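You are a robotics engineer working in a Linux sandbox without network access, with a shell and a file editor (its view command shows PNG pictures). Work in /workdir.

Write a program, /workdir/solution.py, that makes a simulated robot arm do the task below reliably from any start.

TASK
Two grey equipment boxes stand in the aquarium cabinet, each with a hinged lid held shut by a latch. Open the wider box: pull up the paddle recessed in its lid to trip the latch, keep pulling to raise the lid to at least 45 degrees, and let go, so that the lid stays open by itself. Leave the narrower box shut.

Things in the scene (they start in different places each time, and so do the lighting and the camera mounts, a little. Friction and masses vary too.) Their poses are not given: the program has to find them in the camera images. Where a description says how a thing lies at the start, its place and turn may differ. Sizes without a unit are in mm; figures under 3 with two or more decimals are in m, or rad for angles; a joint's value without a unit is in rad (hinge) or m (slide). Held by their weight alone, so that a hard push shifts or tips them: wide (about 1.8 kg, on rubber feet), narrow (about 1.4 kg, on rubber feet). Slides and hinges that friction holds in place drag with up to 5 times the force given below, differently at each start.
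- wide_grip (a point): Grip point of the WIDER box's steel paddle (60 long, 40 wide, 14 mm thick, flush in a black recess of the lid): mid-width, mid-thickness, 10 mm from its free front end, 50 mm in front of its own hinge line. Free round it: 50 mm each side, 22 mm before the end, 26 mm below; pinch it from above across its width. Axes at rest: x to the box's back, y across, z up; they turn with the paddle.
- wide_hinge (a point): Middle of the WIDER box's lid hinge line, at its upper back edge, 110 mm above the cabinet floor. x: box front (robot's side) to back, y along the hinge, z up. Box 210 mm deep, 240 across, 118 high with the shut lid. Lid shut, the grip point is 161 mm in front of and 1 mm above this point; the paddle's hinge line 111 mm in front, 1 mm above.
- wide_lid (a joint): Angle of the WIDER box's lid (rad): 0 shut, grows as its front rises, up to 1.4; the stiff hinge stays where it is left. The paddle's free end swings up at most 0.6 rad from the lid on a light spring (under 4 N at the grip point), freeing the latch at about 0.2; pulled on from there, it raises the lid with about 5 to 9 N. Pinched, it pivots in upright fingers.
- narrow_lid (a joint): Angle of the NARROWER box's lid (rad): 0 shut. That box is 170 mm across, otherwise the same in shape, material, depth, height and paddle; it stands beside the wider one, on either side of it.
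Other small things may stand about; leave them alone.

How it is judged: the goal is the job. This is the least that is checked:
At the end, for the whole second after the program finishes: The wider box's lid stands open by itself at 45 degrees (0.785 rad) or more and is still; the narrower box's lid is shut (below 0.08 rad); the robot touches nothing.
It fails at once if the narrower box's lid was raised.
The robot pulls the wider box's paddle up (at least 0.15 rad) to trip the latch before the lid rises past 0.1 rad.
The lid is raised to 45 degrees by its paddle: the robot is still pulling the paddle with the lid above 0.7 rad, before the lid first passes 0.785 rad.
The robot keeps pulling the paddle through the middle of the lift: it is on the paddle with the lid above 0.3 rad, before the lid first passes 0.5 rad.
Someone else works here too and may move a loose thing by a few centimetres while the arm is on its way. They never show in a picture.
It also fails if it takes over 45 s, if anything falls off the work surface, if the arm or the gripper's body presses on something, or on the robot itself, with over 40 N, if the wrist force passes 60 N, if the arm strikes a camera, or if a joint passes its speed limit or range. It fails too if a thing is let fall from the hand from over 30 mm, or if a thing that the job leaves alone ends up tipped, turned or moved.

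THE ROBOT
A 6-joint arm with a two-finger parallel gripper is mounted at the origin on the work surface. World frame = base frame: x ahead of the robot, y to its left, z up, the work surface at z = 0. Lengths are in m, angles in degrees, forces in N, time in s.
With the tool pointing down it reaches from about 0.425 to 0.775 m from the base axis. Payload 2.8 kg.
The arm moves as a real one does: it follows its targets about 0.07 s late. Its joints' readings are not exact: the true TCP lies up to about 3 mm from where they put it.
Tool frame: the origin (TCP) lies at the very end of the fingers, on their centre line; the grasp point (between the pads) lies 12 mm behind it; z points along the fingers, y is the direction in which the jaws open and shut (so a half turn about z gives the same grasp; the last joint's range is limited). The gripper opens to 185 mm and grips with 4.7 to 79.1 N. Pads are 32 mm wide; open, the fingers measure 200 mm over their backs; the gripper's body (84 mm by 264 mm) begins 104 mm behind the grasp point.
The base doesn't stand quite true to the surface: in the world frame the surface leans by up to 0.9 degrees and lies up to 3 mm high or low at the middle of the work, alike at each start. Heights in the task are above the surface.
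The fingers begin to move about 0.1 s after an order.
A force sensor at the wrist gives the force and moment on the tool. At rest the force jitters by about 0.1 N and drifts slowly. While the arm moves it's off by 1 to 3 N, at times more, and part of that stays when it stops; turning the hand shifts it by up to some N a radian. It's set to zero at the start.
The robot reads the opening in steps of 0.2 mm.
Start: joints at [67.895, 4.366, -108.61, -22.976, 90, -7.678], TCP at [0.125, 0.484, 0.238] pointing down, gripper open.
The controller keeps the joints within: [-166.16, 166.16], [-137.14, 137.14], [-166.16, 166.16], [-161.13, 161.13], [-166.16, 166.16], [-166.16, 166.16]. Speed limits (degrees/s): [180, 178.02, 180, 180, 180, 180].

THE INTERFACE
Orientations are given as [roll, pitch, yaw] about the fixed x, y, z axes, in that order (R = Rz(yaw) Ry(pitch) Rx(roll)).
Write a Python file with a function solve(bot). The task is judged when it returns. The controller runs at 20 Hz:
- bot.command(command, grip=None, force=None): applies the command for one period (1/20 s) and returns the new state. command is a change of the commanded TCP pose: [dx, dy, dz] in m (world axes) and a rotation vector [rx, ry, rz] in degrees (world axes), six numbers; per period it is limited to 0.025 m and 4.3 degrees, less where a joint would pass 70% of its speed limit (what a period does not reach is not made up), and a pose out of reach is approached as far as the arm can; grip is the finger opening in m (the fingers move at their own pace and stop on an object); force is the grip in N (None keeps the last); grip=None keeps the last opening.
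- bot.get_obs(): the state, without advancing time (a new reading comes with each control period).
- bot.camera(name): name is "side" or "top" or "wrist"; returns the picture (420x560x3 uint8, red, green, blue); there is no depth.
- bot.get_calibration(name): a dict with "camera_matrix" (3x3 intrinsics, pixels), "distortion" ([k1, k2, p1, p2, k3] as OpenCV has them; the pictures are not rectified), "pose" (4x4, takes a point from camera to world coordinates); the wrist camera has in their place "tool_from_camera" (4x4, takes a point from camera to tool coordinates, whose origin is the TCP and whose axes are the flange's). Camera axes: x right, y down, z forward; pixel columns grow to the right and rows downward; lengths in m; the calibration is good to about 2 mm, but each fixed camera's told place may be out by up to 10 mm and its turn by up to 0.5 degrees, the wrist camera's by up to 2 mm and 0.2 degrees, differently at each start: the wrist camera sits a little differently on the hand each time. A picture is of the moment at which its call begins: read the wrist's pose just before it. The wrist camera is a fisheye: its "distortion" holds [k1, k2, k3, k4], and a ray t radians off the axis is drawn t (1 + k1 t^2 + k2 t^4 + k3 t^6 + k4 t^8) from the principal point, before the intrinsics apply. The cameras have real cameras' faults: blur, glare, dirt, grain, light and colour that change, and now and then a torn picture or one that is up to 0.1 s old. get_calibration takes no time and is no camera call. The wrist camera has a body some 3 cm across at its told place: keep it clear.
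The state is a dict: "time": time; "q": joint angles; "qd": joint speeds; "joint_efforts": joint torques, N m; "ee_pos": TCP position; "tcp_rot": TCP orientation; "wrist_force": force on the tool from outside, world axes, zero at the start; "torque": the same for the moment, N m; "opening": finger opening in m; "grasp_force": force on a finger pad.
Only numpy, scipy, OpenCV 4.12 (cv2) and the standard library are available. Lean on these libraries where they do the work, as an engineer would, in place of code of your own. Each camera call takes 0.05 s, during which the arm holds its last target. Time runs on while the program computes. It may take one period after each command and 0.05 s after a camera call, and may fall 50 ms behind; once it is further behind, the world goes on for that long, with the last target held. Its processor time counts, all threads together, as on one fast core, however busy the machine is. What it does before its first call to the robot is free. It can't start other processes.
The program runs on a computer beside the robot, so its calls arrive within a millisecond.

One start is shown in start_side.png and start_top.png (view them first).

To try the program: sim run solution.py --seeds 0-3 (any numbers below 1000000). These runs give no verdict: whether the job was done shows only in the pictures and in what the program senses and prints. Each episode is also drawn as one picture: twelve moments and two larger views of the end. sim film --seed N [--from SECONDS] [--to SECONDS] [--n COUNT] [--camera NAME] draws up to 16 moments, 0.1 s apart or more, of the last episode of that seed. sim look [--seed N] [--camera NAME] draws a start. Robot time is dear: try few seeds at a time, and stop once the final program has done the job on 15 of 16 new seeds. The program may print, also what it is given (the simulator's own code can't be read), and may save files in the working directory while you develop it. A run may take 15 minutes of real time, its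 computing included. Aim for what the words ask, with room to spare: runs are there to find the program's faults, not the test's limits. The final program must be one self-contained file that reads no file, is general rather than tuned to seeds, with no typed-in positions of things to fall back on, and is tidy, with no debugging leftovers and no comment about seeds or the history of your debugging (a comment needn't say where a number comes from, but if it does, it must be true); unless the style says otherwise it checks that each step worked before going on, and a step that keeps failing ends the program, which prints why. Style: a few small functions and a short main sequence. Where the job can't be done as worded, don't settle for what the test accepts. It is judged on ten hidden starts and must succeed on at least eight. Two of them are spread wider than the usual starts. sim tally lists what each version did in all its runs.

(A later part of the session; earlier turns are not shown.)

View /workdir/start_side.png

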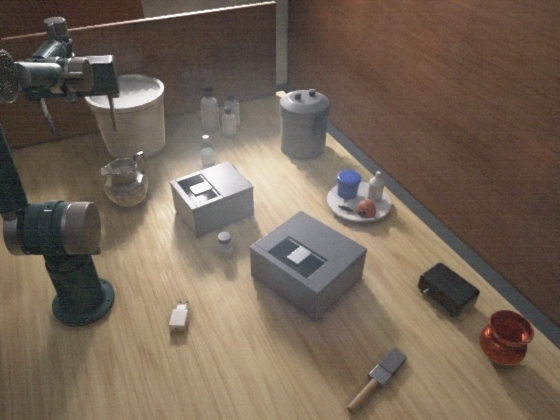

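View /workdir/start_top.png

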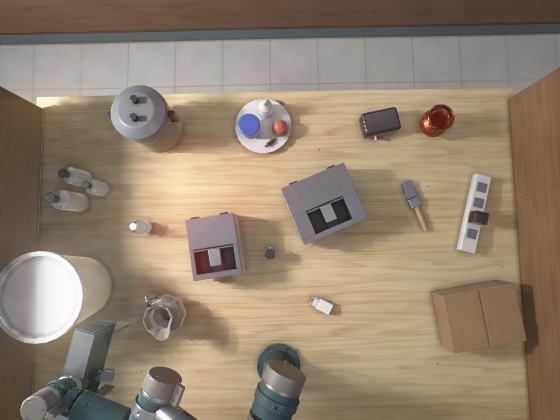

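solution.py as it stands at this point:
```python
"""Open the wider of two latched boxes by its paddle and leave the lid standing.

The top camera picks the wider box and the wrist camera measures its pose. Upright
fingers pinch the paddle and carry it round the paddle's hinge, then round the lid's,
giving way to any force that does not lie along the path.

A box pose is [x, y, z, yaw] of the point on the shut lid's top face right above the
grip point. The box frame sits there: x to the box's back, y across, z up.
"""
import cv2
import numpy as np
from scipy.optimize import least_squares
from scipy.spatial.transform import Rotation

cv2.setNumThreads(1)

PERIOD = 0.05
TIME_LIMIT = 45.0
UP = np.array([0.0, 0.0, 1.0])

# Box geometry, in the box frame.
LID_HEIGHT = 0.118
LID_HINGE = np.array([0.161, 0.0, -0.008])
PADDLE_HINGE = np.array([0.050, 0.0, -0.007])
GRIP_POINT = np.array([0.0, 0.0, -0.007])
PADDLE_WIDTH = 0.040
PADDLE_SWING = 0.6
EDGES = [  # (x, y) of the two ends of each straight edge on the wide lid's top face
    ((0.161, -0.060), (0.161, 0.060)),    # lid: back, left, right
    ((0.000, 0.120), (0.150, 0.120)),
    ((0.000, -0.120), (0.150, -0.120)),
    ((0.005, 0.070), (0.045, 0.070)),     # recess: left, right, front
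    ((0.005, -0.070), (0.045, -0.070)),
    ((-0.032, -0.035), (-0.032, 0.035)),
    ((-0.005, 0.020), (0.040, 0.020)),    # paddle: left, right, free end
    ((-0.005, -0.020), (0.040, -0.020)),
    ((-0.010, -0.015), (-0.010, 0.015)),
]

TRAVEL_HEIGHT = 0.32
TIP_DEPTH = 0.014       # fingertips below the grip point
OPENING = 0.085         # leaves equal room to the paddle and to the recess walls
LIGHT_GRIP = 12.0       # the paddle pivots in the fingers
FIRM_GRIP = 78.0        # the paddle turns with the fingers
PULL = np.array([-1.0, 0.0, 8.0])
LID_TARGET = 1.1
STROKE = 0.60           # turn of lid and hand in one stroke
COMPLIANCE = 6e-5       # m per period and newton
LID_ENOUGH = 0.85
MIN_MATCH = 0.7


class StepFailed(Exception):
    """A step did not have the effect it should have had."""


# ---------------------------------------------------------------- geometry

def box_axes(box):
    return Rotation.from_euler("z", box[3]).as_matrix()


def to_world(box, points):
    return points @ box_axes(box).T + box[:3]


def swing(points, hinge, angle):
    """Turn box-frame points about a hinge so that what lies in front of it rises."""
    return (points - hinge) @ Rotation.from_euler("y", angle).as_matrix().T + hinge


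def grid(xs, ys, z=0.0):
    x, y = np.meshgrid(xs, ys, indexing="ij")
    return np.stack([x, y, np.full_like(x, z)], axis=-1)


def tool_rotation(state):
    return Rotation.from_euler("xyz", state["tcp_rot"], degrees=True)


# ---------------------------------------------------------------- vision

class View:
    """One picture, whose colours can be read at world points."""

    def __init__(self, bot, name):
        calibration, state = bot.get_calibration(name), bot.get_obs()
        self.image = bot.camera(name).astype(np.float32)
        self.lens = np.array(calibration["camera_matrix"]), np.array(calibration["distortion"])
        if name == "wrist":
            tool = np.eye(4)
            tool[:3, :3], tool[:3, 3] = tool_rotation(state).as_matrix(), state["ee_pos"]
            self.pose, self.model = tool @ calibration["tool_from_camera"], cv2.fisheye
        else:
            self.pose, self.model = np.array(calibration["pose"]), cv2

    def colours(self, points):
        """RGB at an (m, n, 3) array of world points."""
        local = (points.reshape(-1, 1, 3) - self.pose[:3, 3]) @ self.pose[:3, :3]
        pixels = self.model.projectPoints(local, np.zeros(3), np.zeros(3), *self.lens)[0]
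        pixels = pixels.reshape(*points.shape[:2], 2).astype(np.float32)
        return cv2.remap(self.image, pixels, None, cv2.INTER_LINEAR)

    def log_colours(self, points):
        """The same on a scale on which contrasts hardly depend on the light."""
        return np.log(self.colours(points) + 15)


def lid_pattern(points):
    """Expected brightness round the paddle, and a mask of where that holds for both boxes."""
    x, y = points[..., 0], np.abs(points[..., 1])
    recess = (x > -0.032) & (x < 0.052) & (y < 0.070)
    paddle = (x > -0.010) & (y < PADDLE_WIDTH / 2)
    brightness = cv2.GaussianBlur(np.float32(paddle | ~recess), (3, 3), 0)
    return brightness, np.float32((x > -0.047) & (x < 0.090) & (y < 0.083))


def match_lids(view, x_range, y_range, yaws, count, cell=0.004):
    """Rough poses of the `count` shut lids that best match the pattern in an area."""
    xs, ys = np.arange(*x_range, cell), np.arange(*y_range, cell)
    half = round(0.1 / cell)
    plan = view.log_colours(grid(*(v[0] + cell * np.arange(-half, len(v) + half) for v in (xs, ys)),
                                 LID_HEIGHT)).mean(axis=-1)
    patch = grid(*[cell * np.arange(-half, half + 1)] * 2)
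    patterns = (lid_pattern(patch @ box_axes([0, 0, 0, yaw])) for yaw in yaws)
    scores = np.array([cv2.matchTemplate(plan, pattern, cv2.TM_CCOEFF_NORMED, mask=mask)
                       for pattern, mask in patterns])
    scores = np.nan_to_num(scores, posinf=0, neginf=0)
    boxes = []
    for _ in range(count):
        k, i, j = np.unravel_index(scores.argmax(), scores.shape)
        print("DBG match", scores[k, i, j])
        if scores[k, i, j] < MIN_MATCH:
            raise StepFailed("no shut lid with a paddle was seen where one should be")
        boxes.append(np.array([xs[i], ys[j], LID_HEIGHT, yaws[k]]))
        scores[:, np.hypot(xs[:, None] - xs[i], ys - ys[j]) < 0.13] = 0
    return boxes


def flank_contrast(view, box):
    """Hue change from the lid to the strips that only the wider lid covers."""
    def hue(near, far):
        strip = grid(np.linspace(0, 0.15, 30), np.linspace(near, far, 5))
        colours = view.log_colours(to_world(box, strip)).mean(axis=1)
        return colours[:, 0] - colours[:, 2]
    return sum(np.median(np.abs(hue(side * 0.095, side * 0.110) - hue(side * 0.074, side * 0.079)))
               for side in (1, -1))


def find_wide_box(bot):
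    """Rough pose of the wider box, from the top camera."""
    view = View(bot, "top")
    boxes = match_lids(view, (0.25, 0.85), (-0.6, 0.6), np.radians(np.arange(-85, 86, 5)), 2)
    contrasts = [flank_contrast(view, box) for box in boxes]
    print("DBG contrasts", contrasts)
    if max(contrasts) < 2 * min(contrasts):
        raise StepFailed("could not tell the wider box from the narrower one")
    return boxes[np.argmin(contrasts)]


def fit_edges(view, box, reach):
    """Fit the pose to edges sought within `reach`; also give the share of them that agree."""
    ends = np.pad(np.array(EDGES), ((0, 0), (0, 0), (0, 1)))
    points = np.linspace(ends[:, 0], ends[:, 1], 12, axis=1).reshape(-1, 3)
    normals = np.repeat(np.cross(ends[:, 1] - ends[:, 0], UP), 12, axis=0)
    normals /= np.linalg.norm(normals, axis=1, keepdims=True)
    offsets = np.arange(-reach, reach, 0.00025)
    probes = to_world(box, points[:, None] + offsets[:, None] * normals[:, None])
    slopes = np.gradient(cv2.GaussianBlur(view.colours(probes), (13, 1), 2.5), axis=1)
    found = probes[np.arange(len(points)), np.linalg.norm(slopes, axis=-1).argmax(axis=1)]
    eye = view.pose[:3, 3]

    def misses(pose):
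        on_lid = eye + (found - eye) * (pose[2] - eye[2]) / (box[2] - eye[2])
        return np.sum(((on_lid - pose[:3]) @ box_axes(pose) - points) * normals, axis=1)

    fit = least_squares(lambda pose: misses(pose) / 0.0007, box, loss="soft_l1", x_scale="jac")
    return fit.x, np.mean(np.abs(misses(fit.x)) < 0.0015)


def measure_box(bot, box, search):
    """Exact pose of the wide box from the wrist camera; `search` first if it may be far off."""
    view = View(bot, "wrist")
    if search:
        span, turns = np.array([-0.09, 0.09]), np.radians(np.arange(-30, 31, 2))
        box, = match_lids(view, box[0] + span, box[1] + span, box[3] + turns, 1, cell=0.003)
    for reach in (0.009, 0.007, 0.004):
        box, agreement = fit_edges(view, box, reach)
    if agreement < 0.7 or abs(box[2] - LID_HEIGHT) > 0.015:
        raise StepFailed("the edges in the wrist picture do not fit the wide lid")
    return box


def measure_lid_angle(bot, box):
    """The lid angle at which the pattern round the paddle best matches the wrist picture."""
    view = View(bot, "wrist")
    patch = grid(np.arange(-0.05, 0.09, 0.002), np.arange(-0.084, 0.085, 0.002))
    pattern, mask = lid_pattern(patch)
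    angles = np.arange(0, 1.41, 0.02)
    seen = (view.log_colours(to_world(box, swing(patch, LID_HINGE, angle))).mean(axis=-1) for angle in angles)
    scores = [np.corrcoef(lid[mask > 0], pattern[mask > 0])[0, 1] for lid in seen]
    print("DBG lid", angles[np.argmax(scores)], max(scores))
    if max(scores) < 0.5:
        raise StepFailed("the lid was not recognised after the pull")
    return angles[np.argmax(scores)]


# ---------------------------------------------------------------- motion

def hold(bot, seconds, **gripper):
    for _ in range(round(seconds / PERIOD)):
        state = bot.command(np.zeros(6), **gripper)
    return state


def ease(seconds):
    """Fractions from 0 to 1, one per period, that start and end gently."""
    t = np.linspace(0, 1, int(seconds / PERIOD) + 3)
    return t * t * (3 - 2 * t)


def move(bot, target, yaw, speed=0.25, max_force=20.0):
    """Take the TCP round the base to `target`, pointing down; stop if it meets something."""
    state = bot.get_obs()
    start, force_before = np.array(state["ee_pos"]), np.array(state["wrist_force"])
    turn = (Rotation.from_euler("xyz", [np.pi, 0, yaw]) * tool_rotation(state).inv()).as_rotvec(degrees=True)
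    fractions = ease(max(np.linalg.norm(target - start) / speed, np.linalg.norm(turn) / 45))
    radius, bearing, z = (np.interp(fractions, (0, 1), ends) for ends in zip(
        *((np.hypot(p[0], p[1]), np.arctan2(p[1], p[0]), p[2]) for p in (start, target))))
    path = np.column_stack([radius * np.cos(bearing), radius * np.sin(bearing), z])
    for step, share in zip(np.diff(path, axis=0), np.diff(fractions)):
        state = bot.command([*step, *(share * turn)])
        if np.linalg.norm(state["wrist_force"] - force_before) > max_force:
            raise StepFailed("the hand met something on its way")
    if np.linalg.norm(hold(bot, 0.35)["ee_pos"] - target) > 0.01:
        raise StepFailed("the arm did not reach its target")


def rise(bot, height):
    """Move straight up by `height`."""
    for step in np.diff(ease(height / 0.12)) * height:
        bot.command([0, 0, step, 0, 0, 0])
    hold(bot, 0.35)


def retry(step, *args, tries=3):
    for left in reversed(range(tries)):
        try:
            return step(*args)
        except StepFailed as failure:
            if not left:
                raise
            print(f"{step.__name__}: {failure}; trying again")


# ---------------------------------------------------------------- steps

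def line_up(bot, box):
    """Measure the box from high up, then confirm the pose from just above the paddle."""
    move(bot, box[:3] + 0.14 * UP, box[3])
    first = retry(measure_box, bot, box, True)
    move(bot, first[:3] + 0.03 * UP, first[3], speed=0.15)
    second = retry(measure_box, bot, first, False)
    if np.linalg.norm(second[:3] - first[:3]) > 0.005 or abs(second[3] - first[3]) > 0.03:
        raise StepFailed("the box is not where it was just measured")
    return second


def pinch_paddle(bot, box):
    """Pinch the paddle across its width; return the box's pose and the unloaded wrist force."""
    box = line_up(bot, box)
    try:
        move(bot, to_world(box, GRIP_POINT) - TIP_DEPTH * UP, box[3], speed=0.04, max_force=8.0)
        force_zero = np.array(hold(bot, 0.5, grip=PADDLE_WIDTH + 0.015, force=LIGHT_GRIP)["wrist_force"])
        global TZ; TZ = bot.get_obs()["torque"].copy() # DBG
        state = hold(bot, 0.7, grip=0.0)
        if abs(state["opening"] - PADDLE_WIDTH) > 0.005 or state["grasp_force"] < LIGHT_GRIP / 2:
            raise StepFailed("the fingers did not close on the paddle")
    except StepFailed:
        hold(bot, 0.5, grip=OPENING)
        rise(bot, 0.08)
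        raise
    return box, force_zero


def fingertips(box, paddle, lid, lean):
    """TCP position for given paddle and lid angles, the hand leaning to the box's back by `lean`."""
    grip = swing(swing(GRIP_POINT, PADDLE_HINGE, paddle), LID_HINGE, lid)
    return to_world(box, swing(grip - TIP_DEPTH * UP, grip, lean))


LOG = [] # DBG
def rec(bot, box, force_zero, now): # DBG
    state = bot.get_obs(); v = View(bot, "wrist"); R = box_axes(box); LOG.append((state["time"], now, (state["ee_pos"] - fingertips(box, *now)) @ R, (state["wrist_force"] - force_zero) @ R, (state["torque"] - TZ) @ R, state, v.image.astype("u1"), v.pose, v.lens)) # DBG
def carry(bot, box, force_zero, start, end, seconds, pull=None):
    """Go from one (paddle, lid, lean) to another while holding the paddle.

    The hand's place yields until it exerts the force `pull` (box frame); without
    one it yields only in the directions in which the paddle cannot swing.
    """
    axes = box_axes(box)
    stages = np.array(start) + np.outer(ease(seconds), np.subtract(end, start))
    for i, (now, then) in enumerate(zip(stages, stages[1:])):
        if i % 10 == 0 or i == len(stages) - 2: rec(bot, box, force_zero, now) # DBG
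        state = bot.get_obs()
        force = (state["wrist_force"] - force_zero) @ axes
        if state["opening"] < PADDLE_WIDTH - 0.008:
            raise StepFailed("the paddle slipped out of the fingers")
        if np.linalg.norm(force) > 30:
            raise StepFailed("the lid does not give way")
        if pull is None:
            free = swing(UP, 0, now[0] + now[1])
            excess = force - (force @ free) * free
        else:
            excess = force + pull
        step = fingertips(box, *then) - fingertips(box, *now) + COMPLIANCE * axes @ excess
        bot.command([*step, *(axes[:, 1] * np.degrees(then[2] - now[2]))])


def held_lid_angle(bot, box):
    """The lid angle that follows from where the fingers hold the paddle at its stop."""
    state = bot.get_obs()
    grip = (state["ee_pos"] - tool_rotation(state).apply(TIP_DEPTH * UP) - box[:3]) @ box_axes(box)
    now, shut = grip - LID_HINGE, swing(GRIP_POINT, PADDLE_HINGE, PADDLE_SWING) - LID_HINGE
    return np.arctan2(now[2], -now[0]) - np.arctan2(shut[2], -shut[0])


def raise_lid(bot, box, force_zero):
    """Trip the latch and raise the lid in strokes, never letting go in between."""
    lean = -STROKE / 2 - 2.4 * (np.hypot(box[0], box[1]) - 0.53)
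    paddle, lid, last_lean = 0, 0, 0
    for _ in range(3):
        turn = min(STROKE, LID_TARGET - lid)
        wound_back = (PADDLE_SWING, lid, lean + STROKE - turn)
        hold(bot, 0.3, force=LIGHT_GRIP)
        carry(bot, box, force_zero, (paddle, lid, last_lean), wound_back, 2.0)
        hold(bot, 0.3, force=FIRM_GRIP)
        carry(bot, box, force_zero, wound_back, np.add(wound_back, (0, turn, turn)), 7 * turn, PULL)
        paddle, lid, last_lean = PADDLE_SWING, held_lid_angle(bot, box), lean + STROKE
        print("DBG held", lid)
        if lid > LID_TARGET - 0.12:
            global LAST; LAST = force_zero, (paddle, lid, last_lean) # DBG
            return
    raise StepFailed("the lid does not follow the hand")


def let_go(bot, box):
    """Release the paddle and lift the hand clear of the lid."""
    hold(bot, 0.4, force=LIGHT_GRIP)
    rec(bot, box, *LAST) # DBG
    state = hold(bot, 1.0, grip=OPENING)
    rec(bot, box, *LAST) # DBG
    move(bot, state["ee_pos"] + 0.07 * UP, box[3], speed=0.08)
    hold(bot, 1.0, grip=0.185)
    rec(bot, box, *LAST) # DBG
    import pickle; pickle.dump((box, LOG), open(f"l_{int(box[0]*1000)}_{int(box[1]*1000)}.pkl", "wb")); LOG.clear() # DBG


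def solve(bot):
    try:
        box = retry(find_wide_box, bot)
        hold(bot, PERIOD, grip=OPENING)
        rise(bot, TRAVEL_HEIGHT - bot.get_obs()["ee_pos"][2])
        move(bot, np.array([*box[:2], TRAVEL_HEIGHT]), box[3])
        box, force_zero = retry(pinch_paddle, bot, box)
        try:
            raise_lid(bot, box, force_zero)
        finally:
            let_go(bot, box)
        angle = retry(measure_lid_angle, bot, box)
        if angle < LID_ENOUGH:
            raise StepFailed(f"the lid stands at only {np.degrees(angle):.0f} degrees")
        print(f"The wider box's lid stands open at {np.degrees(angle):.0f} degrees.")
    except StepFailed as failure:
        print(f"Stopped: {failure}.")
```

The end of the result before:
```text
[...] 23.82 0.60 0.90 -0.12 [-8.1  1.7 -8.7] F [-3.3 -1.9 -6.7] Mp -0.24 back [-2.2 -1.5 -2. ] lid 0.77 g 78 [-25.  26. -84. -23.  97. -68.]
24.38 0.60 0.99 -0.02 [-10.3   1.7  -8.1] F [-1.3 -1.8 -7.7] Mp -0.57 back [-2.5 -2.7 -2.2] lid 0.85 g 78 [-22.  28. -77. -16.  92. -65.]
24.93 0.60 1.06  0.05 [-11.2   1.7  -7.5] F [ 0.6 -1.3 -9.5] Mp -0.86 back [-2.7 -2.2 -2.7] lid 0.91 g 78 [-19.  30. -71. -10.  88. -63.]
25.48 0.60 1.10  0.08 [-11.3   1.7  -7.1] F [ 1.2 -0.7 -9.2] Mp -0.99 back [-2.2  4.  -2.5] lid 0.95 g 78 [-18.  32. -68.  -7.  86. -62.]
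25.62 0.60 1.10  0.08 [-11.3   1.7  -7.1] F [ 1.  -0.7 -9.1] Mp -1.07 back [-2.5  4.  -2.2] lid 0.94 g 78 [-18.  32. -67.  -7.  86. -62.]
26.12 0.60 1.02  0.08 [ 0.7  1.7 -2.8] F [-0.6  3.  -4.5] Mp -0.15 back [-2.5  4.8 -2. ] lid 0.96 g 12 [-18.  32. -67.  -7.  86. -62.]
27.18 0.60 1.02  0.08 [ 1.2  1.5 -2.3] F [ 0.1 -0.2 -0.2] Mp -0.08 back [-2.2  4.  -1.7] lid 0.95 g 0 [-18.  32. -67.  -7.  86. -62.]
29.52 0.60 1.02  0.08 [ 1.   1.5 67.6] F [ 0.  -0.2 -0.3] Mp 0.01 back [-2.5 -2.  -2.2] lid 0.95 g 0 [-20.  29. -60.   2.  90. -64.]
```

```bash
cd /workdir; cat > kin.py <<'E'
from solution import *
import pickle,glob
np.set_printoptions(precision=3,suppress=True,linewidth=200)
S=[e[5] for f in glob.glob('l_*.pkl') for e in pickle.load(open(f,'rb'))[1]]
Ry=lambda a:Rotation.from_euler('y',a).as_matrix()
def fk(q,p):
    h,l1,l2,a,d,L=p;q=np.radians(q);R=Rotation.from_euler('z',q[0]).as_matrix()
    R3=R@Ry(q[1]-q[2]+q[3]);j4=h*UP+l1*R@Ry(q[1])@UP+l2*R@Ry(q[1]-q[2])@UP
    j5=j4+a*R3@UP+d*R[:,1]
    z=R3@np.array([np.sin(q[4]),-np.cos(q[4]),0])
    return j5+L*z,z,j4
for sg in (1,):
    r=least_squares(lambda p:np.concatenate([fk(s['q'],p)[0]-s['ee_pos'] for s in S]),[.25,.365,.277,.21,.067,.3]);p=r.x;print(p,np.abs(r.fun).max(),fk(S[4]['q'],p)[1],tool_rotation(S[4]).as_matrix()[:,2])
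def ik(P,z,q0):
    r=least_squares(lambda q:np.r_[fk(q,p)[0]-P,.3*(fk(q,p)[1]-z)],q0);return r.x,np.abs(r.fun).max()
ST=.65
for r0 in (.40,.44,.5,.56,.62,.68):
  for dy in (-1.1,0,1.1):
    box=np.array([r0,0,.118,dy]);lean=-ST/2-2.4*(r0-.53);o=''
    for pd,lid,b,up in ((0,0,0,0),(.6,0,lean,0),(.6,.57,lean+ST,0),(.6,.57,lean,0),(.6,1.12,lean+ST,0),(.6,1.12,0,.07)):
        P=fingertips(box,pd,lid,b)+up*UP
        if up: P=fingertips(box,pd,lid,lean+ST)+up*UP
        q,e=ik(P,box_axes(box)@Ry(b)@-UP,[0,25,-95,-30,90]);o+=f' | {q[1]:3.0f} {q[2]:4.0f} {q[3]:4.0f} {q[4]:3.0f} z4 {fk(q,p)[2][2]:.2f}'+('!' if e>1e-4 else ' ')
    print(r0,f'{dy:4}',o)
E
python3 kin.py
```

View /workdir/l_521_283.png

```text
[0.264 0.364 0.278 0.212 0.067 0.28 ] 1.249947367831794e-11 [ 0.386 -0.185 -0.904] [ 0.386 -0.185 -0.904]
0.4 -1.1  |   9 -144  -63  90 z4 0.38  |   3 -141  -54  89 z4 0.40  |  12  -95   14 110 z4 0.54  |  -5 -127  -32  89 z4 0.48  |  20  -74   28 108 z4 0.59  |  -5 -101   -6  90 z4 0.60 
0.4    0  |   9 -144  -63  90 z4 0.38  |   4 -140  -55  90 z4 0.40  |  25  -72   29  86 z4 0.56  |  -1 -123  -33  90 z4 0.48  |  40  -39   48  87 z4 0.60  |   3  -93   -6  90 z4 0.60 
0.4  1.1  |   9 -144  -63  90 z4 0.38  |   3 -140  -54  91 z4 0.40  |  11  -99    5  63 z4 0.52  |  -5 -126  -32  91 z4 0.48  |  19  -79   20  65 z4 0.57  |  -5 -101   -6  90 z4 0.60 
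0.44 -1.1  |  13 -137  -60  90 z4 0.38  |  10 -137  -60  85 z4 0.39  |  14  -93    8 109 z4 0.53  |   1 -124  -39  85 z4 0.47  |  21  -73   22 107 z4 0.58  |   1  -95   -6  90 z4 0.60 
0.44    0  |  13 -137  -60  90 z4 0.38  |  10 -140  -66  91 z4 0.38  |  27  -70   24  87 z4 0.55  |   4 -124  -44  91 z4 0.46  |  42  -36   44  87 z4 0.60  |  10  -86   -5  90 z4 0.60 
0.44  1.1  |  13 -137  -60  90 z4 0.38  |   8 -136  -56  96 z4 0.40  |  14  -97   -1  66 z4 0.52  |   0 -124  -36  96 z4 0.47  |  20  -77   15  68 z4 0.57  |   1  -95   -6  90 z4 0.60 
0.5 -1.1  |  20 -125  -55  90 z4 0.38  |  19 -130  -66  77 z4 0.37  |  18  -90   -1 105 z4 0.52  |  10 -120  -48  78 z4 0.44  |  25  -70   13 104 z4 0.57  |  11  -84   -5  90 z4 0.60 
0.5    0  |  20 -125  -55  90 z4 0.38  |  21 -138  -83  92 z4 0.34  |  29  -69   15  88 z4 0.54  |  12 -123  -60  92 z4 0.42  |  44  -33   36  88 z4 0.59  |  20  -72   -2  90 z4 0.60 
0.5  1.1  |  20 -125  -55  90 z4 0.38  |  16 -129  -59 104 z4 0.38  |  18  -93   -8  71 z4 0.51  |   8 -118  -41 104 z4 0.46  |  24  -73    7  73 z4 0.56  |  11  -84   -5  90 z4 0.60 
0.56 -1.1  |  27 -113  -50  90 z4 0.38  |  28 -122  -69  70 z4 0.35  |  23  -85   -8 101 z4 0.51  |  19 -113  -54  70 z4 0.42  |  29  -66    6 100 z4 0.56  |  21  -71   -2  90 z4 0.60 
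0.56    0  |  27 -113  -50  90 z4 0.38  |  32 -133  -98  93 z4 0.30  |  32  -68    5  89 z4 0.53  |  22 -121  -75  93 z4 0.38  |  47  -30   27  89 z4 0.57  |  31  -56    4  90 z4 0.60 
0.56  1.1  |  27 -113  -50  90 z4 0.38  |  24 -121  -59 112 z4 0.37  |  24  -86  -13  78 z4 0.50  |  17 -112  -45 112 z4 0.44  |  29  -68    2  78 z4 0.55  |  21  -71   -2  90 z4 0.60 
0.62 -1.1  |  34 -100  -43  90 z4 0.38  |  37 -112  -71  62 z4 0.32  |  30  -78  -14  95 z4 0.50  |  29 -105  -58  62 z4 0.39  |  35  -59   -0  95 z4 0.54  |  32  -54    4  90 z4 0.60 
0.62    0  |  34 -100  -43  90 z4 0.38  |  43 -125 -109  94 z4 0.26  |  36  -66   -5  89 z4 0.50  |  33 -115  -88  94 z4 0.34  |  51  -27   18  89 z4 0.55  |  45  -30   15  90 z4 0.60 
0.62  1.1  |  34 -100  -43  90 z4 0.38  |  32 -112  -59 121 z4 0.35  |  30  -79  -16  84 z4 0.49  |  25 -104  -47 120 z4 0.42  |  35  -60   -2  85 z4 0.54  |  32  -54    4  90 z4 0.60 
0.68 -1.1  |  41  -85  -36  90 z4 0.38  |  46 -100  -72  54 z4 0.29  |  37  -70  -17  88 z4 0.48  |  39  -95  -61  54 z4 0.36  |  42  -50   -4  88 z4 0.52  |  46  -28   17  90 z4 0.60 
0.68    0  |  41  -85  -36  90 z4 0.38  |  53 -114 -116  95 z4 0.21  |  40  -64  -16  90 z4 0.47  |  43 -106  -98  94 z4 0.29  |  57  -22    9  90 z4 0.52  |  61   -0   26  90 z4 0.58!
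0.68  1.1  |  41  -85  -36  90 z4 0.38  |  41 -101  -58 129 z4 0.32  |  37  -70  -17  92 z4 0.48  |  34  -95  -48 128 z4 0.39  |  42  -50   -3  92 z4 0.52  |  46  -28   17  90 z4 0.60
```

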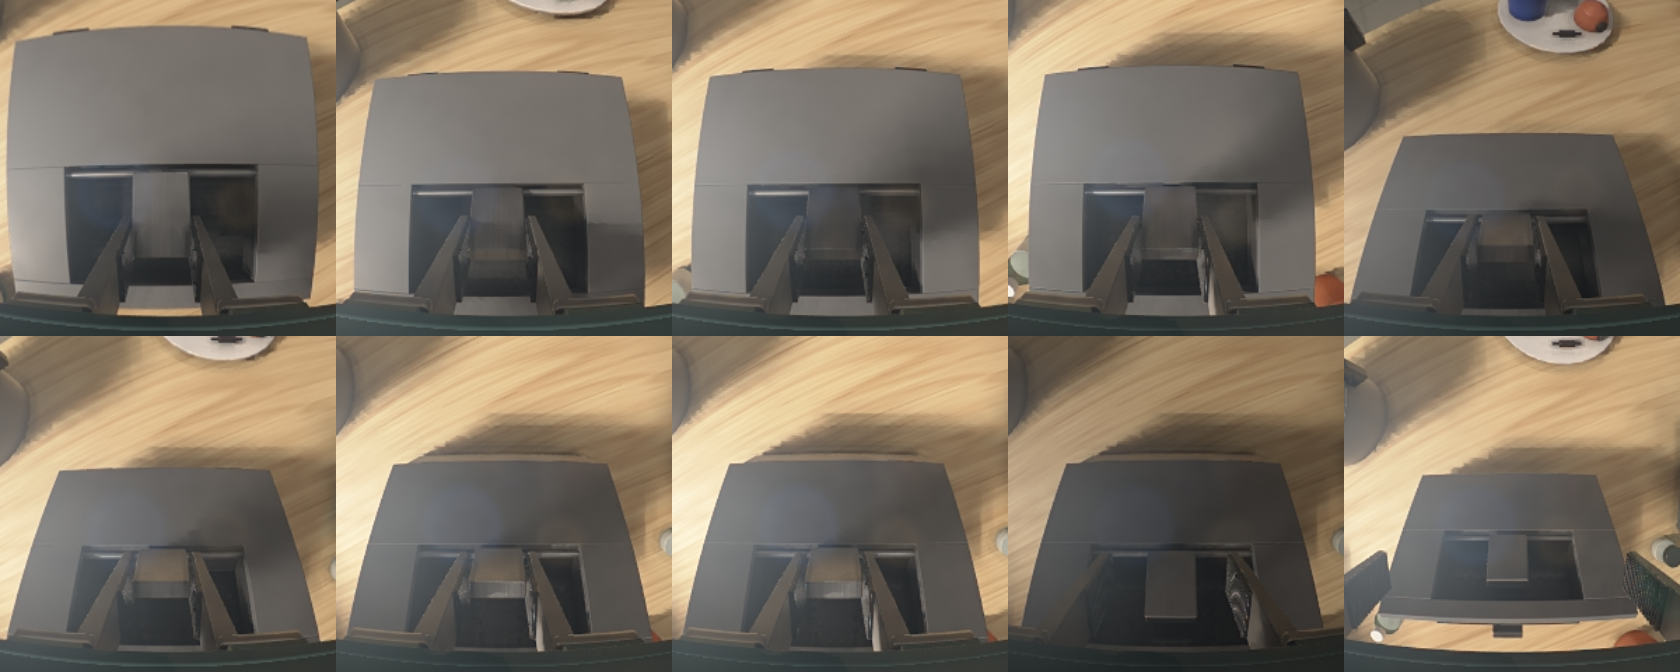

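```bash
cd /workdir; rm -f l_*; cat > solution.py <<'E'
"""Open the wider of two latched boxes by its paddle and leave the lid standing.

The top camera picks the wider box and the wrist camera measures its pose. The hinge is
so stiff that a plain pull would tip or drag the box, so the hand grips the paddle firmly
and turns with the lid while it pulls almost straight up. The arm cannot lean through the
whole angle at once: between strokes it eases its grip and leans back, the paddle
pivoting in the fingers.

A box pose is [x, y, z, yaw] of the point on the shut lid's top face right above the
grip point. The box frame sits there: x to the box's back, y across, z up.
Units are metres, radians, newtons and seconds.
"""
import cv2
import numpy as np
from scipy.optimize import least_squares
from scipy.spatial.transform import Rotation

cv2.setNumThreads(1)

PERIOD = 0.05
UP = np.array([0.0, 0.0, 1.0])

LID_HEIGHT = 0.118
LID_HINGE = np.array([0.161, 0.0, -0.008])
PADDLE_HINGE = np.array([0.050, 0.0, -0.007])
GRIP_POINT = np.array([0.0, 0.0, -0.007])
PADDLE_WIDTH = 0.040
PADDLE_SWING = 0.6
EDGES = [  # box-frame (x, y) of both ends of straight edges on the wide lid's top face
    ((0.161, -0.060), (0.161, 0.060)),    # lid: back, left, right
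    ((0.000, 0.120), (0.150, 0.120)),
    ((0.000, -0.120), (0.150, -0.120)),
    ((0.005, 0.070), (0.045, 0.070)),     # recess: left, right, front
    ((0.005, -0.070), (0.045, -0.070)),
    ((-0.032, -0.035), (-0.032, 0.035)),
    ((-0.005, 0.020), (0.040, 0.020)),    # paddle: left, right, free end
    ((-0.005, -0.020), (0.040, -0.020)),
    ((-0.010, -0.015), (-0.010, 0.015)),
]

TRAVEL_HEIGHT = 0.32
TIP_DEPTH = 0.014                   # fingertips beyond the grip point
WIDE_OPEN = 0.185                   # keeps the fingers out of the wrist camera's way
STRADDLE = 0.085                    # clears both the paddle and the recess walls
LIGHT_GRIP = 12.0                   # the paddle pivots in the fingers
FIRM_GRIP = 78.0                    # the paddle turns with the fingers
PULL = np.array([-1.0, 0.0, 8.0])   # force on the paddle during a stroke, box frame
COMPLIANCE = 6e-5                   # metres yielded per period and newton
STROKE = 0.65                       # largest turn of the hand in one stroke
LID_TARGET = 1.2                    # aimed at; the lid lags a little behind the hand
LID_ENOUGH = 0.85


class StepFailed(Exception):
    """A step did not have the effect it should have had."""


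def retry(step, *args, tries=3):
    for left in reversed(range(tries)):
        try:
            return step(*args)
        except StepFailed as failure:
            if not left:
                raise
            print(f"{step.__name__}: {failure}; trying again")


# ---------------------------------------------------------------- geometry

def box_axes(box):
    return Rotation.from_euler("z", box[3]).as_matrix()


def to_world(box, points):
    return points @ box_axes(box).T + box[:3]


def swing(points, hinge, angle):
    """Turn box-frame points about a hinge so that what lies in front of it rises."""
    return (points - hinge) @ Rotation.from_euler("y", angle).as_matrix().T + hinge


def grid(xs, ys, z=0.0):
    x, y = np.meshgrid(xs, ys, indexing="ij")
    return np.stack([x, y, np.full_like(x, z)], axis=-1)


def tool_rotation(state):
    return Rotation.from_euler("xyz", state["tcp_rot"], degrees=True)


def fingertips(box, paddle, lid, lean):
    """TCP position for given paddle and lid angles, the hand leaning to the box's back."""
    grip = swing(swing(GRIP_POINT, PADDLE_HINGE, paddle), LID_HINGE, lid)
    return to_world(box, swing(grip - TIP_DEPTH * UP, grip, lean))


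def held_lid_angle(box, state):
    """The lid angle that follows from where the fingers hold the paddle at its stop."""
    grip = (state["ee_pos"] - tool_rotation(state).apply(TIP_DEPTH * UP) - box[:3]) @ box_axes(box)
    now, shut = grip - LID_HINGE, swing(GRIP_POINT, PADDLE_HINGE, PADDLE_SWING) - LID_HINGE
    return np.arctan2(now[2], -now[0]) - np.arctan2(shut[2], -shut[0])


def furthest_lean(box):
    """The lean at which strokes end: the further off the box, the less the arm can reach."""
    radius = np.linalg.norm(fingertips(box, PADDLE_SWING, LID_TARGET, 0)[:2])
    return min(2.4 * (0.775 - radius), 0.7 * STROKE)


# ---------------------------------------------------------------- vision

class View:
    """One picture, whose colours can be read at world points."""

    def __init__(self, bot, name):
        calibration, state = bot.get_calibration(name), bot.get_obs()
        self.image = bot.camera(name).astype(np.float32)
        self.lens = np.array(calibration["camera_matrix"]), np.array(calibration["distortion"])
        if name == "wrist":
            tool = np.eye(4)
            tool[:3, :3], tool[:3, 3] = tool_rotation(state).as_matrix(), state["ee_pos"]
            self.pose, self.model = tool @ calibration["tool_from_camera"], cv2.fisheye
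        else:
            self.pose, self.model = np.array(calibration["pose"]), cv2

    def colours(self, points):
        """RGB at an (m, n, 3) array of world points."""
        local = (points.reshape(-1, 1, 3) - self.pose[:3, 3]) @ self.pose[:3, :3]
        pixels = self.model.projectPoints(local, np.zeros(3), np.zeros(3), *self.lens)[0]
        pixels = pixels.reshape(*points.shape[:2], 2).astype(np.float32)
        return cv2.remap(self.image, pixels, None, cv2.INTER_LINEAR)

    def log_colours(self, points):
        """The same, on a scale on which contrasts hardly depend on the light."""
        return np.log(self.colours(points) + 15)


def lid_pattern(points):
    """Expected brightness round the paddle, and a mask of where that holds for both boxes."""
    x, y = points[..., 0], np.abs(points[..., 1])
    recess = (x > -0.032) & (x < 0.052) & (y < 0.070)
    paddle = (x > -0.010) & (y < PADDLE_WIDTH / 2)
    brightness = cv2.GaussianBlur(np.float32(paddle | ~recess), (3, 3), 0)
    return brightness, np.float32((x > -0.047) & (x < 0.090) & (y < 0.083))


def match_lids(view, x_range, y_range, yaws, cell, count):
    """Rough poses of the `count` shut lids in an area that best match the pattern."""
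    xs, ys = np.arange(*x_range, cell), np.arange(*y_range, cell)
    half = round(0.1 / cell)
    padded = (v[0] + cell * np.arange(-half, len(v) + half) for v in (xs, ys))
    plan = view.log_colours(grid(*padded, LID_HEIGHT)).mean(axis=-1)
    patch = grid(*[cell * np.arange(-half, half + 1)] * 2)
    patterns = (lid_pattern(patch @ box_axes([0, 0, 0, yaw])) for yaw in yaws)
    scores = np.nan_to_num([cv2.matchTemplate(plan, pattern, cv2.TM_CCOEFF_NORMED, mask=mask)
                            for pattern, mask in patterns], posinf=0, neginf=0)
    boxes = []
    for _ in range(count):
        k, i, j = np.unravel_index(scores.argmax(), scores.shape)
        if scores[k, i, j] < 0.68:
            raise StepFailed("no shut lid with a paddle was seen where one should be")
        boxes.append(np.array([xs[i], ys[j], LID_HEIGHT, yaws[k]]))
        scores[:, np.hypot(xs[:, None] - xs[i], ys - ys[j]) < 0.13] = 0
    return boxes


def flank_contrast(view, box):
    """Hue change from the lid to the two strips that only the wider lid covers."""
    def hue(near, far):
        strip = grid(np.linspace(0, 0.15, 30), np.linspace(near, far, 5))
        colours = view.log_colours(to_world(box, strip)).mean(axis=1)
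        return colours[:, 0] - colours[:, 2]
    return sum(np.median(np.abs(hue(side * 0.095, side * 0.110) - hue(side * 0.074, side * 0.079)))
               for side in (1, -1))


def find_wide_box(bot):
    """Rough pose of the wider box, from the top camera."""
    view, yaws = View(bot, "top"), np.radians(np.arange(-85, 86, 5))
    boxes = match_lids(view, (0.25, 0.85), (-0.6, 0.6), yaws, cell=0.004, count=2)
    contrasts = [flank_contrast(view, box) for box in boxes]
    if max(contrasts) < 2 * min(contrasts):
        raise StepFailed("could not tell the wider box from the narrower one")
    return boxes[np.argmin(contrasts)]


def fit_edges(view, box, reach, samples=12):
    """Fit the pose to edges sought within `reach`; also give the share of them that agree."""
    ends = np.pad(np.array(EDGES), ((0, 0), (0, 0), (0, 1)))
    points = np.linspace(ends[:, 0], ends[:, 1], samples, axis=1).reshape(-1, 3)
    normals = np.repeat(np.cross(ends[:, 1] - ends[:, 0], UP), samples, axis=0)
    normals /= np.linalg.norm(normals, axis=1, keepdims=True)
    offsets = np.arange(-reach, reach, 0.00025)
    probes = to_world(box, points[:, None] + offsets[:, None] * normals[:, None])
    slopes = np.gradient(cv2.GaussianBlur(view.colours(probes), (13, 1), 2.5), axis=1)
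    found = probes[np.arange(len(points)), np.linalg.norm(slopes, axis=-1).argmax(axis=1)]
    eye = view.pose[:3, 3]

    def misses(pose):
        on_lid = eye + (found - eye) * (pose[2] - eye[2]) / (box[2] - eye[2])
        return np.sum(((on_lid - pose[:3]) @ box_axes(pose) - points) * normals, axis=1)

    fit = least_squares(lambda pose: misses(pose) / 0.0007, box, loss="soft_l1", x_scale="jac")
    return fit.x, np.mean(np.abs(misses(fit.x)) < 0.002)


def refine_box(view, box):
    for reach in (0.009, 0.007, 0.004):
        box, agreement = fit_edges(view, box, reach)
    if agreement < 0.7 or abs(box[2] - LID_HEIGHT) > 0.015:
        raise StepFailed("the edges in the wrist picture do not fit the wide lid")
    return box


def measure_box(bot, box):
    """Exact pose from the wrist camera, even if the box has been moved since it was seen."""
    view, span = View(bot, "wrist"), np.array([-0.09, 0.09])
    yaws = box[3] + np.radians(np.arange(-30, 31, 2))
    box, = match_lids(view, box[0] + span, box[1] + span, yaws, cell=0.003, count=1)
    return refine_box(view, box)


def confirm_box(bot, box):
    """A fresh measurement of the pose, which must agree with the last one."""
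    fresh = refine_box(View(bot, "wrist"), box)
    if np.linalg.norm(fresh[:3] - box[:3]) > 0.005 or abs(fresh[3] - box[3]) > 0.03:
        raise StepFailed("the box is not where it was just measured")
    return fresh


def measure_lid_angle(bot, box):
    """The lid angle at which the pattern round the paddle best matches the wrist picture."""
    view = View(bot, "wrist")
    patch = grid(np.arange(-0.05, 0.09, 0.002), np.arange(-0.084, 0.085, 0.002))
    pattern, mask = lid_pattern(patch)
    angles = np.arange(0, 1.41, 0.02)
    seen = (view.log_colours(to_world(box, swing(patch, LID_HINGE, angle))) for angle in angles)
    scores = [np.corrcoef(lid.mean(axis=-1)[mask > 0], pattern[mask > 0])[0, 1] for lid in seen]
    if max(scores) < 0.45:
        raise StepFailed("the lid was not recognised after the pull")
    return angles[np.argmax(scores)]


# ---------------------------------------------------------------- motion

def hold(bot, seconds, **gripper):
    for _ in range(round(seconds / PERIOD)):
        state = bot.command(np.zeros(6), **gripper)
    return state


def ease(seconds):
    """Fractions from 0 to 1, one per period, that start and end gently."""
    t = np.linspace(0, 1, int(seconds / PERIOD) + 3)
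    return t * t * (3 - 2 * t)


def rise(bot, height):
    for step in np.diff(ease(height / 0.12)) * height:
        bot.command([0, 0, step, 0, 0, 0])
    hold(bot, 0.3)


def move(bot, target, yaw, lean=0.0, grip=None, speed=0.25, max_force=20.0):
    """Take the TCP round the base to `target`; stop if the hand meets something."""
    state = bot.get_obs()
    start, force_before = np.array(state["ee_pos"]), np.array(state["wrist_force"])
    facing = Rotation.from_euler("xyz", [np.pi, lean, yaw])
    turn = (facing * tool_rotation(state).inv()).as_rotvec(degrees=True)
    fractions = ease(max(np.linalg.norm(target - start) / speed, np.linalg.norm(turn) / 45))
    first, last = (np.array([np.hypot(x, y), np.arctan2(y, x), z]) for x, y, z in (start, target))
    radius, bearing, z = (first + np.outer(fractions, last - first)).T
    path = np.column_stack([radius * np.cos(bearing), radius * np.sin(bearing), z])
    for step, share in zip(np.diff(path, axis=0), np.diff(fractions)):
        state = bot.command([*step, *(share * turn)], grip=grip)
        if np.linalg.norm(state["wrist_force"] - force_before) > max_force:
            raise StepFailed("the hand met something on its way")
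    if np.linalg.norm(hold(bot, 0.35)["ee_pos"] - target) > 0.01:
        raise StepFailed("the arm did not reach its target")


def carry(bot, box, force_zero, start, end, seconds, pull=None):
    """Go from one (paddle, lid, lean) to another while holding the paddle.

    The hand's place yields until it exerts the force `pull`; without one it yields
    only in the directions in which the paddle cannot swing.
    """
    axes = box_axes(box)
    stages = np.array(start) + np.outer(ease(seconds), np.subtract(end, start))
    for now, then in zip(stages, stages[1:]):
        state = bot.get_obs()
        force = (state["wrist_force"] - force_zero) @ axes
        if state["opening"] < PADDLE_WIDTH - 0.008:
            raise StepFailed("the paddle slipped out of the fingers")
        if np.linalg.norm(force) > 30:
            raise StepFailed("the paddle does not give way")
        free = swing(UP, 0, now[0] + now[1])
        excess = force - (force @ free) * free if pull is None else force + pull
        step = fingertips(box, *then) - fingertips(box, *now) + COMPLIANCE * axes @ excess
        bot.command([*step, *(axes[:, 1] * np.degrees(then[2] - now[2]))])


# ---------------------------------------------------------------- steps

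def pinch_paddle(bot, box):
    """Pinch the paddle across its width; return the box's pose and the unloaded wrist force."""
    move(bot, box[:3] + 0.14 * UP, box[3], grip=WIDE_OPEN)
    box = retry(measure_box, bot, box)
    move(bot, box[:3] + 0.03 * UP, box[3], grip=STRADDLE, speed=0.11)
    try:
        box = retry(confirm_box, bot, box)
        move(bot, fingertips(box, 0, 0, 0), box[3], speed=0.05, max_force=8.0)
        retry(confirm_box, bot, box)
        state = hold(bot, 0.5, grip=PADDLE_WIDTH + 0.015, force=LIGHT_GRIP)
        force_zero = np.array(state["wrist_force"])
        state = hold(bot, 0.6, grip=0.0)
        if abs(state["opening"] - PADDLE_WIDTH) > 0.005 or state["grasp_force"] < LIGHT_GRIP / 2:
            raise StepFailed("the fingers did not close on the paddle")
    except StepFailed:
        hold(bot, 0.4, grip=STRADDLE)
        rise(bot, 0.06)
        raise
    return box, force_zero


def raise_lid(bot, box, force_zero):
    """Swing the paddle up to trip the latch, then raise the lid in strokes without letting go."""
    paddle, lid, lean = 0.0, 0.0, 0.0
    while lid < LID_TARGET - 0.2:
        turn = min(STROKE, LID_TARGET - lid)
        start = (PADDLE_SWING, lid, furthest_lean(box) - turn)
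        end = (PADDLE_SWING, lid + turn, furthest_lean(box))
        hold(bot, 0.3, force=LIGHT_GRIP)
        carry(bot, box, force_zero, (paddle, lid, lean), start, 2.0)
        if held_lid_angle(box, bot.get_obs()) < lid - 0.08:
            raise StepFailed("the paddle is not pulled up")
        hold(bot, 0.3, force=FIRM_GRIP)
        carry(bot, box, force_zero, start, end, 6.5 * turn, PULL)
        reached = held_lid_angle(box, bot.get_obs())
        if reached < lid + turn / 3:
            raise StepFailed("the lid does not follow the hand")
        paddle, lid, lean = PADDLE_SWING, reached, end[2]


def let_go(bot, box):
    """Release the paddle and lift the hand clear of the lid."""
    hold(bot, 0.4, force=LIGHT_GRIP)
    state = hold(bot, 0.8, grip=STRADDLE)
    move(bot, state["ee_pos"] + 0.065 * UP, box[3], lean=min(0, furthest_lean(box) - 0.1), speed=0.07)
    hold(bot, 0.9, grip=WIDE_OPEN)


def solve(bot):
    try:
        box = retry(find_wide_box, bot)
        rise(bot, TRAVEL_HEIGHT - bot.get_obs()["ee_pos"][2])
        move(bot, np.array([*box[:2], TRAVEL_HEIGHT]), box[3])
        box, force_zero = retry(pinch_paddle, bot, box)
        try:
            raise_lid(bot, box, force_zero)
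        finally:
            let_go(bot, box)
        angle = retry(measure_lid_angle, bot, box)
        if angle < LID_ENOUGH:
            raise StepFailed(f"the lid stands at only {np.degrees(angle):.0f} degrees")
        print(f"The wider box's lid stands open at {np.degrees(angle):.0f} degrees.")
    except StepFailed as failure:
        print(f"Stopped: {failure}.")
E
cat > tail.py <<'E'

np.set_printoptions(precision=3,suppress=True,linewidth=200)
def _wrap(name, after):
    f=globals()[name]
    def g(*a,**k):
        r=f(*a,**k); after(r,*a); return r
    g.__name__=name; globals()[name]=g
AG=[]
_wrap('find_wide_box',lambda r,*a:print('top',r,'r0',np.hypot(*r[:2]).round(3),'lean',round(furthest_lean(r),2)))
_wrap('fit_edges',lambda r,*a:AG.append(r[1]))
_wrap('measure_box',lambda r,b,x:print('wrist d',r-x,round(AG[-1],2),b.get_obs()['time']))
_wrap('confirm_box',lambda r,b,x:print('confirm d',(r-x)*1e3,round(AG[-1],2)))
def _back(v,box,lid):
    c=swing(np.array([.163,0,0]),LID_HINGE,lid);xs=np.arange(-.02,.03,.00025);o=[]
    for ys in ((-.11,-.095),(-.04,.04),(.095,.11)):
        C=v.log_colours(to_world(box,grid(xs+c[0],np.linspace(*ys,20),c[2]))).mean(1)
        C=cv2.GaussianBlur((C[:,0]-C[:,2])[None],(13,1),2.5)[0]
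        o.append(xs[np.gradient(C).argmax()]*1e3)
    return np.round(o,1)
_carry=carry
def carry(bot,box,fz,s,e,sec,pull=None):
    F=[];Q=[]
    class B:
        get_obs=bot.get_obs
        def command(_,*a,**k):
            st=bot.command(*a,**k);F.append((st['wrist_force']-fz)@box_axes(box));Q.append(st['q'][2]);return st
    _carry(B(),box,fz,s,e,sec,pull);F=np.array(F);h=held_lid_angle(box,bot.get_obs())
    print('carry',np.round(e,2),'held',round(h,2),'F mean',F.mean(0).round(1),'min',F.min(0).round(1),'max',F.max(0).round(1),'q3',round(Q[-1]),'back',_back(View(bot,'wrist'),box,h))
_wrap('measure_lid_angle',lambda r,b,x:print('back',_back(View(b,'wrist'),x,r),'F',b.get_obs()['wrist_force']))
E
cat solution.py tail.py > exp.py; sim run exp.py --seeds 3-8
```

```text
seed 3: stopped at 13.87 s: the program stopped with an error, or used up its computing time (13.87 s, 0.47 s of it while the program computed)
  peaks (forces smoothed over 0.04 s; joint_speed as a share of its limit): {'wrist_N': 4.5, 'joint_speed': 0.31}
  printed:
    Traceback (most recent call last):
      File "/workdir/exp.py", line 361, in solve
        raise_lid(bot, box, force_zero)
        ~~~~~~~~~^^^^^^^^^^^^^^^^^^^^^^
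      File "/workdir/exp.py", line 335, in raise_lid
        carry(bot, box, force_zero, (paddle, lid, lean), start, 2.0)
        ~~~~~^^^^^^^^^^^^^^^^^^^^^^^^^^^^^^^^^^^^^^^^^^^^^^^^^^^^^^^
      File "/workdir/exp.py", line 396, in carry
        _carry(B(),box,fz,s,e,sec,pull);F=np.array(F);h=held_lid_angle(box,bot.get_obs())
        ~~~~~~^^^^^^^^^^^^^^^^^^^^^^^^^
      File "/workdir/exp.py", line 292, in carry
        state = bot.get_obs()
    TypeError: make.<locals>.<lambda>() takes 0 positional arguments but 1 was given
    top [ 0.542 -0.232  0.118  0.436] r0 0.59 lean 0.21
    wrist d [-0.002  0.003  0.003 -0.03 ] 0.99 6.025
    confirm d [-0.313  0.374  0.222 -4.029] 0.95
    confirm d [-0.29  -0.196  0.374 -0.172] 0.91
seed 4: stopped at 12.71 s: the program stopped with an error, or used up its computing time (12.71 s, 0.46 s of it while the program computed)
  peaks (forces smoothed over 0.04 s; joint_speed as a share of its limit): {'wrist_N': 6.38, 'joint_speed': 0.31}
  printed:
    Traceback (most recent call last):
      File "/workdir/exp.py", line 361, in solve
        raise_lid(bot, box, force_zero)
        ~~~~~~~~~^^^^^^^^^^^^^^^^^^^^^^
      File "/workdir/exp.py", line 335, in raise_lid
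        carry(bot, box, force_zero, (paddle, lid, lean), start, 2.0)
        ~~~~~^^^^^^^^^^^^^^^^^^^^^^^^^^^^^^^^^^^^^^^^^^^^^^^^^^^^^^^
      File "/workdir/exp.py", line 396, in carry
        _carry(B(),box,fz,s,e,sec,pull);F=np.array(F);h=held_lid_angle(box,bot.get_obs())
        ~~~~~~^^^^^^^^^^^^^^^^^^^^^^^^^
      File "/workdir/exp.py", line 292, in carry
        state = bot.get_obs()
    TypeError: make.<locals>.<lambda>() takes 0 positional arguments but 1 was given
    top [ 0.59   0.192  0.118 -0.349] r0 0.62 lean 0.11
    wrist d [ 0.007 -0.002  0.     0.026] 0.99 4.8583
    confirm d [ 0.069 -0.559  0.794 -1.703] 0.97
    confirm d [ 0.051 -0.148  0.061  1.088] 0.99
seed 5: stopped at 13.49 s: the program stopped with an error, or used up its computing time (13.49 s, 0.44 s of it while the program computed)
  peaks (forces smoothed over 0.04 s; joint_speed as a share of its limit): {'wrist_N': 6.51, 'joint_speed': 0.33}
  printed:
    Traceback (most recent call last):
      File "/workdir/exp.py", line 361, in solve
        raise_lid(bot, box, force_zero)
        ~~~~~~~~~^^^^^^^^^^^^^^^^^^^^^^
      File "/workdir/exp.py", line 335, in raise_lid
        carry(bot, box, force_zero, (paddle, lid, lean), start, 2.0)
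        ~~~~~^^^^^^^^^^^^^^^^^^^^^^^^^^^^^^^^^^^^^^^^^^^^^^^^^^^^^^^
      File "/workdir/exp.py", line 396, in carry
        _carry(B(),box,fz,s,e,sec,pull);F=np.array(F);h=held_lid_angle(box,bot.get_obs())
        ~~~~~~^^^^^^^^^^^^^^^^^^^^^^^^^
      File "/workdir/exp.py", line 292, in carry
        state = bot.get_obs()
    TypeError: make.<locals>.<lambda>() takes 0 positional arguments but 1 was given
    top [ 0.478 -0.164  0.118 -0.262] r0 0.505 lean 0.33
    wrist d [ 0.006 -0.005  0.002 -0.05 ] 1.0 5.6417
    confirm d [ 0.286  0.656 -0.208 -7.224] 0.94
    confirm d [-0.544 -0.171  0.883  2.46 ] 0.9
seed 6: stopped at 11.96 s: the program stopped with an error, or used up its computing time (11.96 s, 0.46 s of it while the program computed)
  peaks (forces smoothed over 0.04 s; joint_speed as a share of its limit): {'wrist_N': 5.73, 'joint_speed': 0.33}
  printed:
    Traceback (most recent call last):
      File "/workdir/exp.py", line 361, in solve
        raise_lid(bot, box, force_zero)
        ~~~~~~~~~^^^^^^^^^^^^^^^^^^^^^^
      File "/workdir/exp.py", line 335, in raise_lid
        carry(bot, box, force_zero, (paddle, lid, lean), start, 2.0)
        ~~~~~^^^^^^^^^^^^^^^^^^^^^^^^^^^^^^^^^^^^^^^^^^^^^^^^^^^^^^^
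      File "/workdir/exp.py", line 396, in carry
        _carry(B(),box,fz,s,e,sec,pull);F=np.array(F);h=held_lid_angle(box,bot.get_obs())
        ~~~~~~^^^^^^^^^^^^^^^^^^^^^^^^^
      File "/workdir/exp.py", line 292, in carry
        state = bot.get_obs()
    TypeError: make.<locals>.<lambda>() takes 0 positional arguments but 1 was given
    top [0.426 0.248 0.118 0.262] r0 0.493 lean 0.37
    wrist d [0.009 0.003 0.004 0.008] 1.0 4.2083
    confirm d [-0.076 -0.186  0.581 -1.986] 0.96
    confirm d [ 0.114 -0.236  0.12   2.138] 0.96
seed 7: stopped at 13.60 s: the program stopped with an error, or used up its computing time (13.6 s, 0.35 s of it while the program computed)
  peaks (forces smoothed over 0.04 s; joint_speed as a share of its limit): {'wrist_N': 4.38, 'joint_speed': 0.33}
  printed:
    Traceback (most recent call last):
      File "/workdir/exp.py", line 361, in solve
        raise_lid(bot, box, force_zero)
        ~~~~~~~~~^^^^^^^^^^^^^^^^^^^^^^
      File "/workdir/exp.py", line 335, in raise_lid
        carry(bot, box, force_zero, (paddle, lid, lean), start, 2.0)
        ~~~~~^^^^^^^^^^^^^^^^^^^^^^^^^^^^^^^^^^^^^^^^^^^^^^^^^^^^^^^
      File "/workdir/exp.py", line 396, in carry
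        _carry(B(),box,fz,s,e,sec,pull);F=np.array(F);h=held_lid_angle(box,bot.get_obs())
        ~~~~~~^^^^^^^^^^^^^^^^^^^^^^^^^
      File "/workdir/exp.py", line 292, in carry
        state = bot.get_obs()
    TypeError: make.<locals>.<lambda>() takes 0 positional arguments but 1 was given
    top [ 0.438 -0.248  0.118 -0.087] r0 0.503 lean 0.36
    wrist d [ 0.    -0.     0.005 -0.009] 1.0 5.75
    confirm d [-0.22   0.162 -0.013 -0.431] 0.99
    confirm d [ 0.163 -0.018  0.14  -1.024] 0.97
seed 8: stopped at 12.38 s: the program stopped with an error, or used up its computing time (12.38 s, 0.43 s of it while the program computed)
  peaks (forces smoothed over 0.04 s; joint_speed as a share of its limit): {'wrist_N': 5.53, 'joint_speed': 0.32}
  printed:
    Traceback (most recent call last):
      File "/workdir/exp.py", line 361, in solve
        raise_lid(bot, box, force_zero)
        ~~~~~~~~~^^^^^^^^^^^^^^^^^^^^^^
      File "/workdir/exp.py", line 335, in raise_lid
        carry(bot, box, force_zero, (paddle, lid, lean), start, 2.0)
        ~~~~~^^^^^^^^^^^^^^^^^^^^^^^^^^^^^^^^^^^^^^^^^^^^^^^^^^^^^^^
      File "/workdir/exp.py", line 396, in carry
        _carry(B(),box,fz,s,e,sec,pull);F=np.array(F);h=held_lid_angle(box,bot.get_obs())
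        ~~~~~~^^^^^^^^^^^^^^^^^^^^^^^^^
      File "/workdir/exp.py", line 292, in carry
        state = bot.get_obs()
    TypeError: make.<locals>.<lambda>() takes 0 positional arguments but 1 was given
    top [0.514 0.232 0.118 0.175] r0 0.564 lean 0.2
    wrist d [ 0.     0.003  0.002 -0.034] 0.99 4.5333
    confirm d [-0.291  0.437  0.545 -2.731] 1.0
    confirm d [ 0.047 -0.056  0.104  2.366] 0.94
seed 3 drawn, picture: /workdir/pics/film_17_3.png
seed 4 drawn, picture: /workdir/pics/film_17_4.png
seed 5 drawn, picture: /workdir/pics/film_17_5.png
seed 6 drawn, picture: /workdir/pics/film_17_6.png
seed 7 drawn, picture: /workdir/pics/film_17_7.png
seed 8 drawn, picture: /workdir/pics/film_17_8.png
6 run
```

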